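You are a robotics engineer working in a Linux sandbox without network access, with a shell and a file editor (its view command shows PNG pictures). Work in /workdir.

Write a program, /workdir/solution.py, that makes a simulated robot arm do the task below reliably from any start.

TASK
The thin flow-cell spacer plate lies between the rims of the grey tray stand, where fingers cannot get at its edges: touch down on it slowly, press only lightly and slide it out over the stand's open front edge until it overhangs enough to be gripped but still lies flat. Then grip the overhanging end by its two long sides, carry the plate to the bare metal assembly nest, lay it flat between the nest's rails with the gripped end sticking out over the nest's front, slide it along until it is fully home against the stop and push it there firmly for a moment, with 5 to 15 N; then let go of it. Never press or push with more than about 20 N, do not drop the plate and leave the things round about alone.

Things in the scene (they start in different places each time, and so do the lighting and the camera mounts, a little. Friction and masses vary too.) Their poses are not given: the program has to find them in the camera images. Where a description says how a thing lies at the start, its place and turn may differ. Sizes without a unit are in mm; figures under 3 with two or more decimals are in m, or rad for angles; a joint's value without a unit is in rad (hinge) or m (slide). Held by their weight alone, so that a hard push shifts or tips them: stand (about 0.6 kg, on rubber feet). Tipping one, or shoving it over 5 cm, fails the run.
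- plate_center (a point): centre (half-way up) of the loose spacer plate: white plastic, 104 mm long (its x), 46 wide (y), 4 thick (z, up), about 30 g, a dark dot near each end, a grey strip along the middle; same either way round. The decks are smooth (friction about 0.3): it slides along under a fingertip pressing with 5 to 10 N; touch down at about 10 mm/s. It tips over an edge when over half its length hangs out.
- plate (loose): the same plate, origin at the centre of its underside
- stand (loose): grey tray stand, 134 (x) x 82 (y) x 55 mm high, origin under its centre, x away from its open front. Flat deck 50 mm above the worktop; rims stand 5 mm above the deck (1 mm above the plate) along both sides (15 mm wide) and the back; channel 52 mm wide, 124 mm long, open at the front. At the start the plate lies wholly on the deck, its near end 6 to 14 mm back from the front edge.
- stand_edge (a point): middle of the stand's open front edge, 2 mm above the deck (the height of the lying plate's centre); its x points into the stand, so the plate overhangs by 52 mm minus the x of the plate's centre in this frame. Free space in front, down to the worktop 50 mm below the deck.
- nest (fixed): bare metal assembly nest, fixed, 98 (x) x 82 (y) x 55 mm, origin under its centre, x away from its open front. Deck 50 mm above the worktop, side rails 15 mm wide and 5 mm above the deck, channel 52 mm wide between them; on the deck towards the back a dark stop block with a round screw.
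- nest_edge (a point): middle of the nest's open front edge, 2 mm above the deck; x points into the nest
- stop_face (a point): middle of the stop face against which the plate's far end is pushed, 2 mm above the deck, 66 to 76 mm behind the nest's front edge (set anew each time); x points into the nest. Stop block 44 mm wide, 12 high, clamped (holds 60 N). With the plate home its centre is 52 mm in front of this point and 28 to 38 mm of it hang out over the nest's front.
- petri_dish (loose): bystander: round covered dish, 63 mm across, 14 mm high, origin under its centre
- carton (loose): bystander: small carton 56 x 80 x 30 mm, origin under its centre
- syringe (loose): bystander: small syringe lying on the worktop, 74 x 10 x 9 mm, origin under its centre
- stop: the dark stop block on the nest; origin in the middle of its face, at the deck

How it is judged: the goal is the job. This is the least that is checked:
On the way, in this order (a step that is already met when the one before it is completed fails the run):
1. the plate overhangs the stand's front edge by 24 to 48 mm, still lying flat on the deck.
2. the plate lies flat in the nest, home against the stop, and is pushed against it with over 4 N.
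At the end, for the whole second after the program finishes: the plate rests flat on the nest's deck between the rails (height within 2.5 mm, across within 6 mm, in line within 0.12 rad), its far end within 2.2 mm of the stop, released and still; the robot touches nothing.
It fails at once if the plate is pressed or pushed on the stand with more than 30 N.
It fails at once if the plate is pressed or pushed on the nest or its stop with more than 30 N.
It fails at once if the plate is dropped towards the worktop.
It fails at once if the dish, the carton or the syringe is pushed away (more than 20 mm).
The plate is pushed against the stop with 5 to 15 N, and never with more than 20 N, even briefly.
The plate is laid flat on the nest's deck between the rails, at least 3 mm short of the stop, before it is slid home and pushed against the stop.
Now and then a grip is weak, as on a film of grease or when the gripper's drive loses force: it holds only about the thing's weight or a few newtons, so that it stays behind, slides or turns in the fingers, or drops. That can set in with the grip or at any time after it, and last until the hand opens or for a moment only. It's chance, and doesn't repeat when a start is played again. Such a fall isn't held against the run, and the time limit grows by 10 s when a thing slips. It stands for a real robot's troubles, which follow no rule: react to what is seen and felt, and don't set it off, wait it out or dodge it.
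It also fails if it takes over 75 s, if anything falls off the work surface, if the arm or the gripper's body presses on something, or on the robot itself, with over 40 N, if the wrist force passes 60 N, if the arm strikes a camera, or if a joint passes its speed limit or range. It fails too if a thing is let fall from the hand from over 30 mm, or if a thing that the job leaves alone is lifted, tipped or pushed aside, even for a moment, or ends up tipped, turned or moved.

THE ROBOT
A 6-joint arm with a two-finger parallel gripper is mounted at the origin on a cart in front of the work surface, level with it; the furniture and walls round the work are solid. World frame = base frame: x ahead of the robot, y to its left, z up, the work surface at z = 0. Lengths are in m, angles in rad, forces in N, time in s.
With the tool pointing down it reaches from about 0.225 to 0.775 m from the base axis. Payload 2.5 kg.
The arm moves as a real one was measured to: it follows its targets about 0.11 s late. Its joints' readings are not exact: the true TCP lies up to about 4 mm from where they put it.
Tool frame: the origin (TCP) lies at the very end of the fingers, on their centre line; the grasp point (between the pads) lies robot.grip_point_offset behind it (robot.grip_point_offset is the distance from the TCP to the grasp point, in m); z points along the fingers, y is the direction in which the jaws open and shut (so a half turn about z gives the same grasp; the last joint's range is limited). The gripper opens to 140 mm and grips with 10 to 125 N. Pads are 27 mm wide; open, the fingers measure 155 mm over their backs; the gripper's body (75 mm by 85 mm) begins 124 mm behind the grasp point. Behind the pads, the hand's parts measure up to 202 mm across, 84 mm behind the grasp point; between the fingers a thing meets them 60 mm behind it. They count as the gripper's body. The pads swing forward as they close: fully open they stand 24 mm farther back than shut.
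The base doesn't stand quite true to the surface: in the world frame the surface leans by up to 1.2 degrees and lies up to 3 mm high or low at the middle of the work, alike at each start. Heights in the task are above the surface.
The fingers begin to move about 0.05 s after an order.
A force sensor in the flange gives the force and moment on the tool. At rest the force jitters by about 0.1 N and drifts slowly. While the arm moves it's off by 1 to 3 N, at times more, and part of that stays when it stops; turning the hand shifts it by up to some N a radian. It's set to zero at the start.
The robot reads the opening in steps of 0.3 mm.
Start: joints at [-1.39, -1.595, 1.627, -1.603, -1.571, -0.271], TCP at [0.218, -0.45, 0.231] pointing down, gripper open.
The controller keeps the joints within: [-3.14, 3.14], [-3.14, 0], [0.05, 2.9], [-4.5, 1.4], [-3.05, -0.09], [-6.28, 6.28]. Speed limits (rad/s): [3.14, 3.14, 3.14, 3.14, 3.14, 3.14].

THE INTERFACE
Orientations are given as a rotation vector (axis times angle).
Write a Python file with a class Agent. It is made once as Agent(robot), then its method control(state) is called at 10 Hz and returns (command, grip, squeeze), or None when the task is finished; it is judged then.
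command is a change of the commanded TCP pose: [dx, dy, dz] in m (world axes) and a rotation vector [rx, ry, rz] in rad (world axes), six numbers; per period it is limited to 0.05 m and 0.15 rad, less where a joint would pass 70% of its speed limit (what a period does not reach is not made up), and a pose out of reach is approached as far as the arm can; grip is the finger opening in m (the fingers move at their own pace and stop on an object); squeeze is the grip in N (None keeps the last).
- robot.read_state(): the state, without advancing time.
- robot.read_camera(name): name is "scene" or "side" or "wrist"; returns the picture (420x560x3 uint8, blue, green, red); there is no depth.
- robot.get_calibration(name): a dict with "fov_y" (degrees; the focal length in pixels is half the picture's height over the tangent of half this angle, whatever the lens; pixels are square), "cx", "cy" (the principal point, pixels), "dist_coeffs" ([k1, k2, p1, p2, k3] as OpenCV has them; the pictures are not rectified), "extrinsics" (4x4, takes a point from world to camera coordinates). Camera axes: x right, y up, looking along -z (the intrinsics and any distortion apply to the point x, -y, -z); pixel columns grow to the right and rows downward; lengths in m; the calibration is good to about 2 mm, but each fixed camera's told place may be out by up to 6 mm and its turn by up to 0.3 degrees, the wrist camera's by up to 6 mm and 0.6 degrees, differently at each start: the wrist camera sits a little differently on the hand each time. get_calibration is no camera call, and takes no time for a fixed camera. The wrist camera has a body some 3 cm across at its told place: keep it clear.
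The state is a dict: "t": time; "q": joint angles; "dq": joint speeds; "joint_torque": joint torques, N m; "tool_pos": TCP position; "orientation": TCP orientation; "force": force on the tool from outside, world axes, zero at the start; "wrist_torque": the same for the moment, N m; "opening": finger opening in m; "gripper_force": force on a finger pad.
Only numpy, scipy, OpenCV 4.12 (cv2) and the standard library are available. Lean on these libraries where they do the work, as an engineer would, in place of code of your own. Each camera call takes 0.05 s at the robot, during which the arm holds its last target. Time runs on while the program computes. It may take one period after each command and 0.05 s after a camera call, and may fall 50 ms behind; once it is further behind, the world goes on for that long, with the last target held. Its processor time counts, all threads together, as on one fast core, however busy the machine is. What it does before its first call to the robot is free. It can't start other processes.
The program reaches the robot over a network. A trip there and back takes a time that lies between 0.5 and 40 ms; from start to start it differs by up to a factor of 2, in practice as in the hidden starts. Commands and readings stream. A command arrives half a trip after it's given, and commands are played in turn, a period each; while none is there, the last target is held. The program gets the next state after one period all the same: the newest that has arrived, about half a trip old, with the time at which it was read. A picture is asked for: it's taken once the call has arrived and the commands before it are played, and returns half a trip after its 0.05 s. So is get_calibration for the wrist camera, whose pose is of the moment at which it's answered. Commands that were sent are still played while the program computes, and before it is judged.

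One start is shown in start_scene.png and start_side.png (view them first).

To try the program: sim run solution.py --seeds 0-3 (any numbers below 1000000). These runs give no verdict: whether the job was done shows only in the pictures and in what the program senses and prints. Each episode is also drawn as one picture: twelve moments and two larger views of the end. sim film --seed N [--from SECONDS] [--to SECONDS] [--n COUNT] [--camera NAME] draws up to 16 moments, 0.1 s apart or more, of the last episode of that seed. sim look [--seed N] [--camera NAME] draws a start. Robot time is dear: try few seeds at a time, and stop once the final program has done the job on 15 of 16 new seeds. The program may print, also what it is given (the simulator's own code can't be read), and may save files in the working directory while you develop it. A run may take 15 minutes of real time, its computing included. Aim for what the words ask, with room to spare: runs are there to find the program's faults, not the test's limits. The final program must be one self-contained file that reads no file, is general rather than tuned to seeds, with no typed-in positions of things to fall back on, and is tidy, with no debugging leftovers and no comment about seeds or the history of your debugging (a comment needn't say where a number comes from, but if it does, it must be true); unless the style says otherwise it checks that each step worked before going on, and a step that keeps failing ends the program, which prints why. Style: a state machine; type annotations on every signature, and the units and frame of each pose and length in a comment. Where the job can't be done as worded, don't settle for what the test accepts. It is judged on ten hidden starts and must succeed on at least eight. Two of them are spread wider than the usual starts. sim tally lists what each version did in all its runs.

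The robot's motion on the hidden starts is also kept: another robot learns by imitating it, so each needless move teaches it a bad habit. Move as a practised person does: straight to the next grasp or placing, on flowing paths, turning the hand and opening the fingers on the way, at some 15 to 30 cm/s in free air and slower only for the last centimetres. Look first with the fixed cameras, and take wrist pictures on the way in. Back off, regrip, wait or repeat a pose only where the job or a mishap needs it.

View /workdir/start_scene.png

View /workdir/start_side.png

```bash
cd /workdir; ls -la; sim --help; sim run --help; sim look --help; sim film --help; nproc; python3 -V
```

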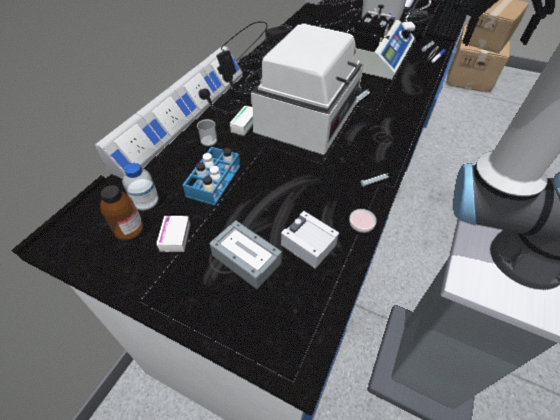

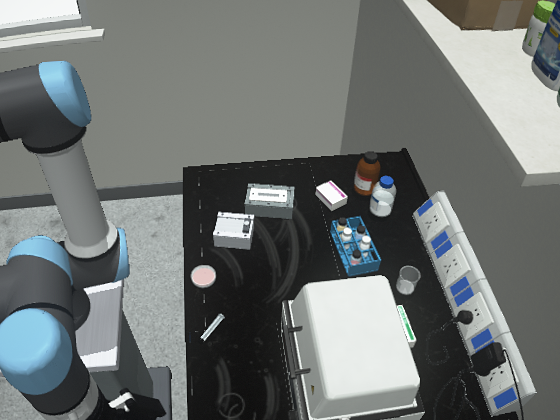

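```text
total 724
drwxr-xr-x  3 agent agent   4096 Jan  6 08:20 .
drwxr-xr-x 23 root  root    4096 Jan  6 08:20 ..
drwxr-xr-x  2 agent agent   4096 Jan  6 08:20 pics
-rw-r--r--  1 agent agent 426018 Jan  1  1970 start_scene.png
-rw-r--r--  1 agent agent 298675 Jan  1  1970 start_side.png
usage: sim [-h] {run,look,film,tally} ...

positional arguments:
  {run,look,film,tally}

options:
  -h, --help            show this help message and exit
usage: sim run [-h] [--seeds SEEDS] [--film] program

positional arguments:
  program

options:
  -h, --help     show this help message and exit
  --seeds SEEDS
  --film
usage: sim look [-h] [--seed SEED] [--camera CAMERA]

options:
  -h, --help       show this help message and exit
  --seed SEED
  --camera CAMERA
usage: sim film [-h] [--seed SEED] [--from START] [--to STOP] [--n N]
                [--camera CAMERA]

options:
  -h, --help       show this help message and exit
  --seed SEED
  --from START
  --to STOP
  --n N
  --camera CAMERA
4
Python 3.13.15
```

```bash
cd /workdir; for s in 0 1 2 3 4 5; do sim look --seed $s; done; sim look --seed 0 --camera wrist; ls -la pics; sim tally
```

```text
picture: /workdir/pics/look_1.png
picture: /workdir/pics/look_2.png
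picture: /workdir/pics/look_3.png
picture: /workdir/pics/look_4.png
picture: /workdir/pics/look_5.png
picture: /workdir/pics/look_6.png
picture: /workdir/pics/look_7.png
total 2760
drwxr-xr-x 2 agent agent   4096 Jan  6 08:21 .
drwxr-xr-x 3 agent agent   4096 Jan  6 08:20 ..
-rw-r--r-- 1 agent agent 397587 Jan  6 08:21 look_1.png
-rw-r--r-- 1 agent agent 409312 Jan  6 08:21 look_2.png
-rw-r--r-- 1 agent agent 424589 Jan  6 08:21 look_3.png
-rw-r--r-- 1 agent agent 415466 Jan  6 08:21 look_4.png
-rw-r--r-- 1 agent agent 406560 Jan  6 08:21 look_5.png
-rw-r--r-- 1 agent agent 416325 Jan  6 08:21 look_6.png
-rw-r--r-- 1 agent agent 332536 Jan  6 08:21 look_7.png
no runs yet
```

```bash
cd /workdir; python3 -c "
import cv2,numpy as np
ims=[cv2.imread(f'pics/look_{i}.png') for i in range(1,8)]
print([i.shape for i in ims])
cv2.imwrite('m.png',np.vstack([np.hstack(ims[0:3]),np.hstack(ims[3:6])]))
"
```

View /workdir/m.png

View /workdir/pics/look_7.png

```text
[(420, 560, 3), (420, 560, 3), (420, 560, 3), (420, 560, 3), (420, 560, 3), (420, 560, 3), (420, 560, 3)]
```

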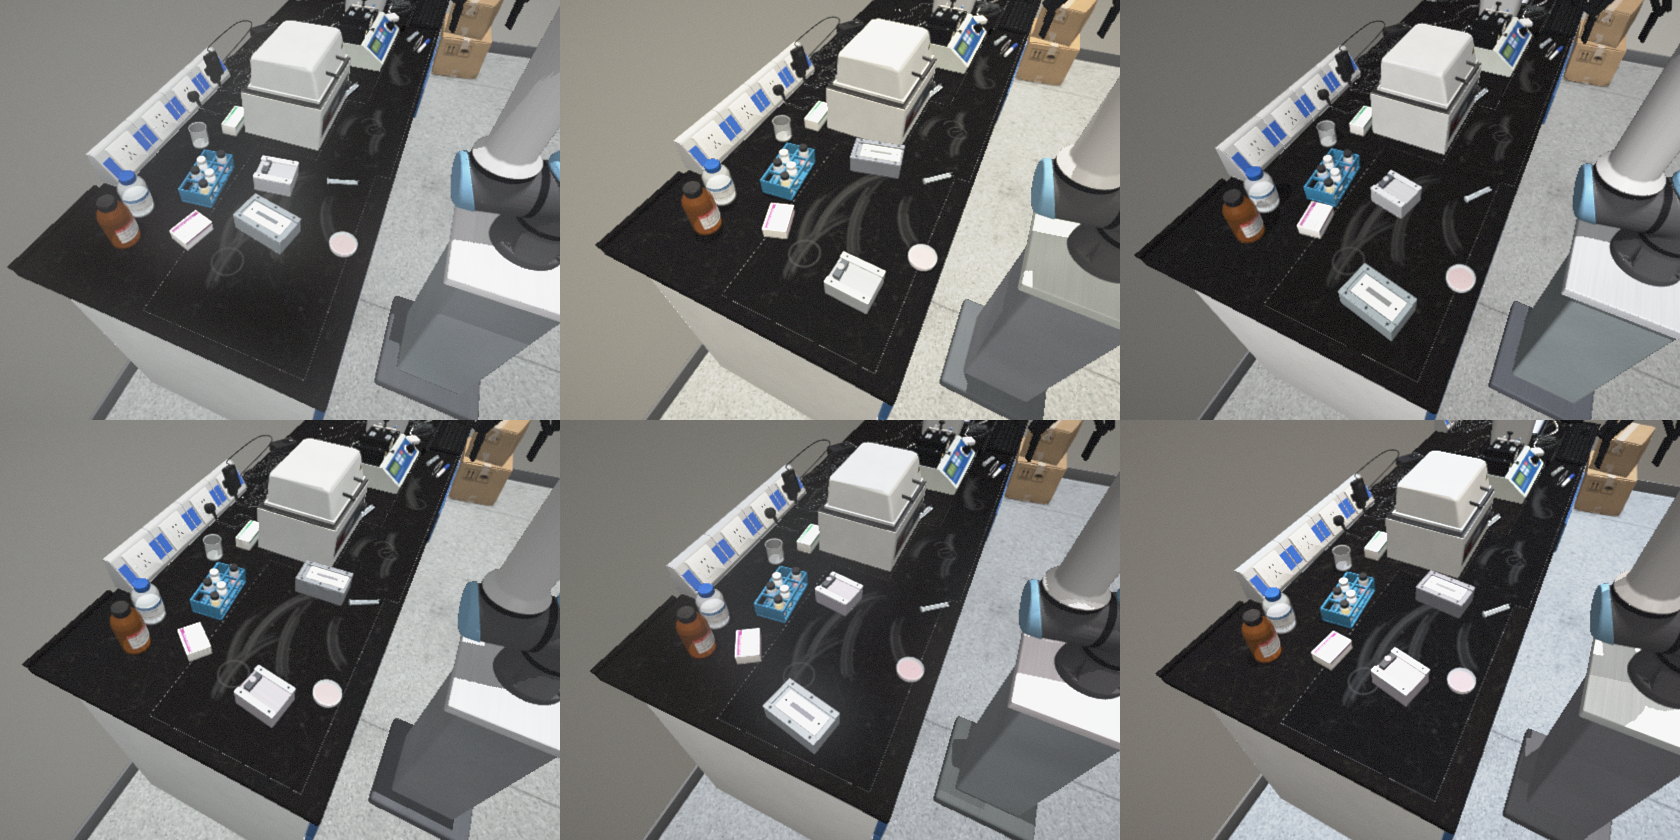

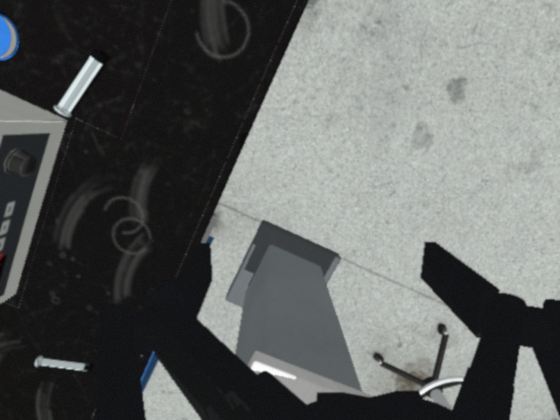

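```bash
cd /workdir; mkdir -p data; cat > probe0.py <<'E'
import numpy as np, pickle, os, time
class Agent:
    def __init__(s, robot):
        s.r=robot
    def control(s, st):
        d={'st':st,'off':s.r.grip_point_offset}
        for c in ('scene','side','wrist'):
            d[c]=(s.r.read_camera(c), s.r.get_calibration(c))
        print(st, d['off'], {c:d[c][1] for c in ('scene','side','wrist')}, [a for a in dir(s.r) if a[0]!='_'], os.getcwd())
        pickle.dump(d,open('/workdir/data/s_%d.pkl'%time.time_ns(),'wb'))
        return None
E
time sim run probe0.py --seeds 0; ls data pics
```

```text
seed 0: ran (1.47 s)
  peaks (forces smoothed over 0.04 s; joint_speed as a share of its limit): {'wrist_N': 0.02, 'joint_speed': 0.0}
  printed:
    {'t': 0.0, 'q': array([-1.390308, -1.5945  ,  1.6272  , -1.6035  , -1.5708  , -0.271308]), 'dq': array([ 6.09005054e-04, -2.47230828e-04,  4.19889573e-05, -8.99712847e-04,
           -3.44724532e-04,  1.70589263e-05]), 'joint_torque': array([-8.07053587e-02, -2.24553984e+01, -2.37190588e+01, -2.65299986e+00,
           -1.28192090e-02,  2.64154926e-03]), 'tool_pos': array([ 0.21829538, -0.44983951,  0.23119886]), 'orientation': array([ 2.66256009e+00, -1.66743683e+00, -3.70407702e-07]), 'force': array([0., 0., 0.]), 'wrist_torque': array([-4.73592192e-05, -6.66359344e-04,  4.03087697e-04]), 'gripper_force': 0.0, 'opening': 0.140007} 0.0188 {'scene': {'fov_y': 60.11576483792173, 'cx': 278.917233420641, 'cy': 206.84615673862257, 'dist_coeffs': array([0.03052017, 0.        , 0.        , 0.        , 0.        ]), 'extrinsics': array([[-0.92343654, -0.38318304, -0.02087355,  0.55295801],
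           [ 0.27917191, -0.70810942,  0.64857081, -0.07725227],
           [-0.2633021 ,  0.59308668,  0.76086805, -0.83822679],
           [ 0.        ,  0.        ,  0.        ,  1.        ]])}, 'side': {'fov_y': 45.33485555796356, 'cx': 276.5699387236204, 'cy': 216.24601258209492, 'dist_coeffs': array([-0.17785611,  0.        ,  0.        ,  0.        ,  0.        ]), 'extrinsics': array([[ 0.98929976, -0.14551652, -0.01053228, -0.51368747],
           [ 0.11462961,  0.73059433,  0.67312107, -0.22515853],
           [-0.09025541, -0.66712582,  0.7394573 , -1.19834099],
           [ 0.        ,  0.        ,  0.        ,  1.        ]])}, 'wrist': {'fov_y': 66.04082932021775, 'cx': 277.72359416299224, 'cy': 207.43426000529098, 'dist_coeffs': array([-0.02615617,  0.        ,  0.        ,  0.        ,  0.        ]), 'extrinsics': array([[-8.99763301e-01, -4.36377984e-01, -5.07784888e-04,
             2.53607290e-02],
           [ 4.22437049e-01, -8.70725670e-01, -2.51761289e-01,
            -4.51119601e-01],
           [ 1.09420942e-01, -2.26740075e-01,  9.67789231e-01,
            -5.88005900e-01],
           [ 0.00000000e+00,  0.00000000e+00,  0.00000000e+00,
             1.00000000e+00]])}} ['IKError', 'get_calibration', 'grip_point_offset', 'read_camera', 'read_state'] /workdir
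1 run
data:
s_1799223719591123211.pkl

pics:
look_1.png
look_2.png
look_3.png
look_4.png
look_5.png
look_6.png
look_7.png

real	0m2.557s
user	0m0.021s
sys	0m0.013s
```

```bash
cd /workdir; sed -i '/print(st/d' probe0.py; rm data/*; for s in $(seq 0 23); do sim run probe0.py --seeds $s >/dev/null; mv data/s_* data/start$s.pkl; done; ls data
cat > t.py <<'E'
import pickle,numpy as np,cv2
from scipy.spatial.transform import Rotation as R
np.set_printoptions(precision=4,suppress=True)
rows=[]
for s in range(24):
    d=pickle.load(open(f'data/start{s}.pkl','rb'))
    T=np.eye(4);T[:3,:3]=R.from_rotvec(d['st']['orientation']).as_matrix();T[:3,3]=d['st']['tool_pos']
    if s<4:
        print(np.linalg.inv(T)@np.linalg.inv(d['wrist'][1]['extrinsics']), d['wrist'][1]['fov_y'])
        for c in('scene','side'): print(np.linalg.inv(d[c][1]['extrinsics'])[:3,3])
    t=[]
    for c in('scene','side'):
        im,k=d[c]
        X,Y=np.meshgrid(np.arange(0.25,0.85,0.002),np.arange(0.5,-0.3,-0.002))
        P=np.stack([X,Y,0*X+0.054,0*X+1],-1)@k['extrinsics'].T
        x=P[...,0]/-P[...,2];y=P[...,1]/P[...,2];f=210/np.tan(np.radians(k['fov_y'])/2);g=1+k['dist_coeffs'][0]*(x*x+y*y)
        t.append(cv2.remap(im,(f*x*g+k['cx']).astype('f'),(f*y*g+k['cy']).astype('f'),cv2.INTER_CUBIC))
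    rows.append(np.hstack(t))
cv2.imwrite('m.png',np.vstack([np.hstack(rows[i:i+3]) for i in range(0,12,3)]))
E
python3 t.py
```

View /workdir/m.png

```text
start0.pkl
start1.pkl
start10.pkl
start11.pkl
start12.pkl
start13.pkl
start14.pkl
start15.pkl
start16.pkl
start17.pkl
start18.pkl
start19.pkl
start2.pkl
start20.pkl
start21.pkl
start22.pkl
start23.pkl
start3.pkl
start4.pkl
start5.pkl
start6.pkl
start7.pkl
start8.pkl
start9.pkl
[[-0.0002  0.9678  0.2518  0.0846]
 [ 1.      0.0001  0.0006 -0.025 ]
 [ 0.0005  0.2518 -0.9678 -0.2243]
 [ 0.      0.      0.      1.    ]] 66.04082932021775
[0.3115 0.6543 0.6994]
[ 0.4258 -0.7097  1.0323]
[[-0.0002  0.9678  0.2518  0.0846]
 [ 1.      0.0001  0.0006 -0.025 ]
 [ 0.0005  0.2518 -0.9678 -0.2243]
 [ 0.      0.      0.      1.    ]] 66.04082932021775
[0.3276 0.6727 0.7022]
[ 0.4433 -0.7047  1.0556]
[[-0.0002  0.9678  0.2518  0.0846]
 [ 1.      0.0001  0.0006 -0.025 ]
 [ 0.0005  0.2518 -0.9678 -0.2243]
 [ 0.      0.      0.      1.    ]] 66.04082932021775
[0.3068 0.654  0.708 ]
[ 0.4484 -0.7097  1.0507]
[[-0.0002  0.9678  0.2518  0.0846]
 [ 1.      0.0001  0.0006 -0.025 ]
 [ 0.0005  0.2518 -0.9678 -0.2243]
 [ 0.      0.      0.      1.    ]] 66.04082932021775
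[0.3163 0.6657 0.7123]
[ 0.4254 -0.7122  1.0473]
```

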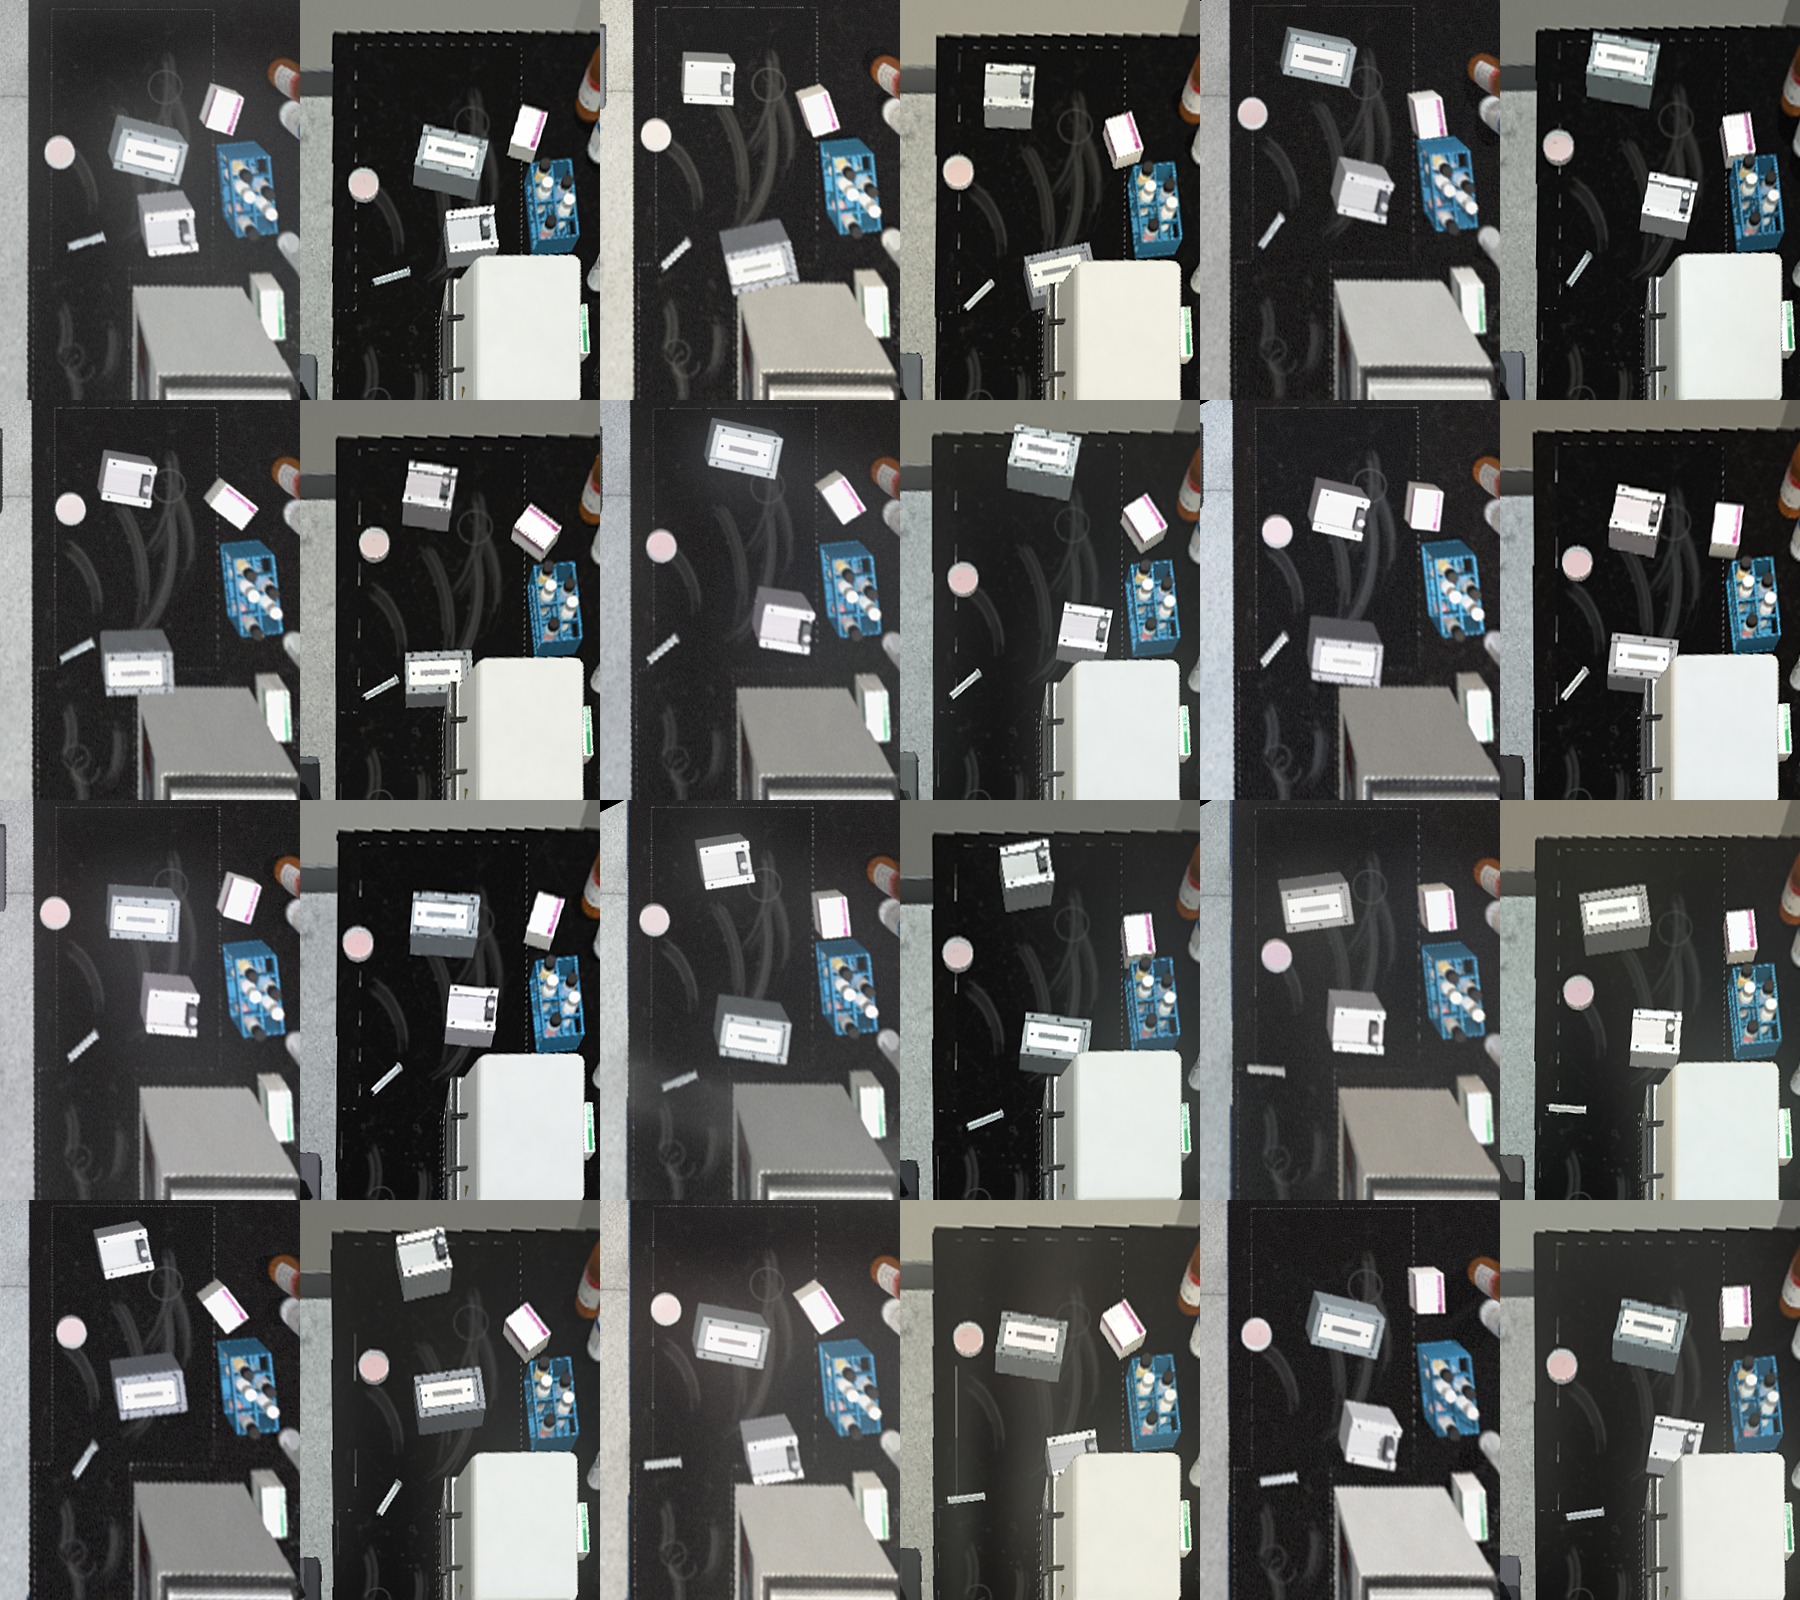

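```bash
cd /workdir; python3 -c "
import pickle,cv2,numpy as np
d=pickle.load(open('data/start2.pkl','rb'))
a=cv2.resize(d['scene'][0][0:180,220:400],None,fx=5,fy=5,interpolation=cv2.INTER_CUBIC)
b=cv2.resize(d['side'][0][240:420,260:440],None,fx=5,fy=5,interpolation=cv2.INTER_CUBIC)
cv2.imwrite('m.png',np.hstack([a,b]))
"
```

View /workdir/m.png

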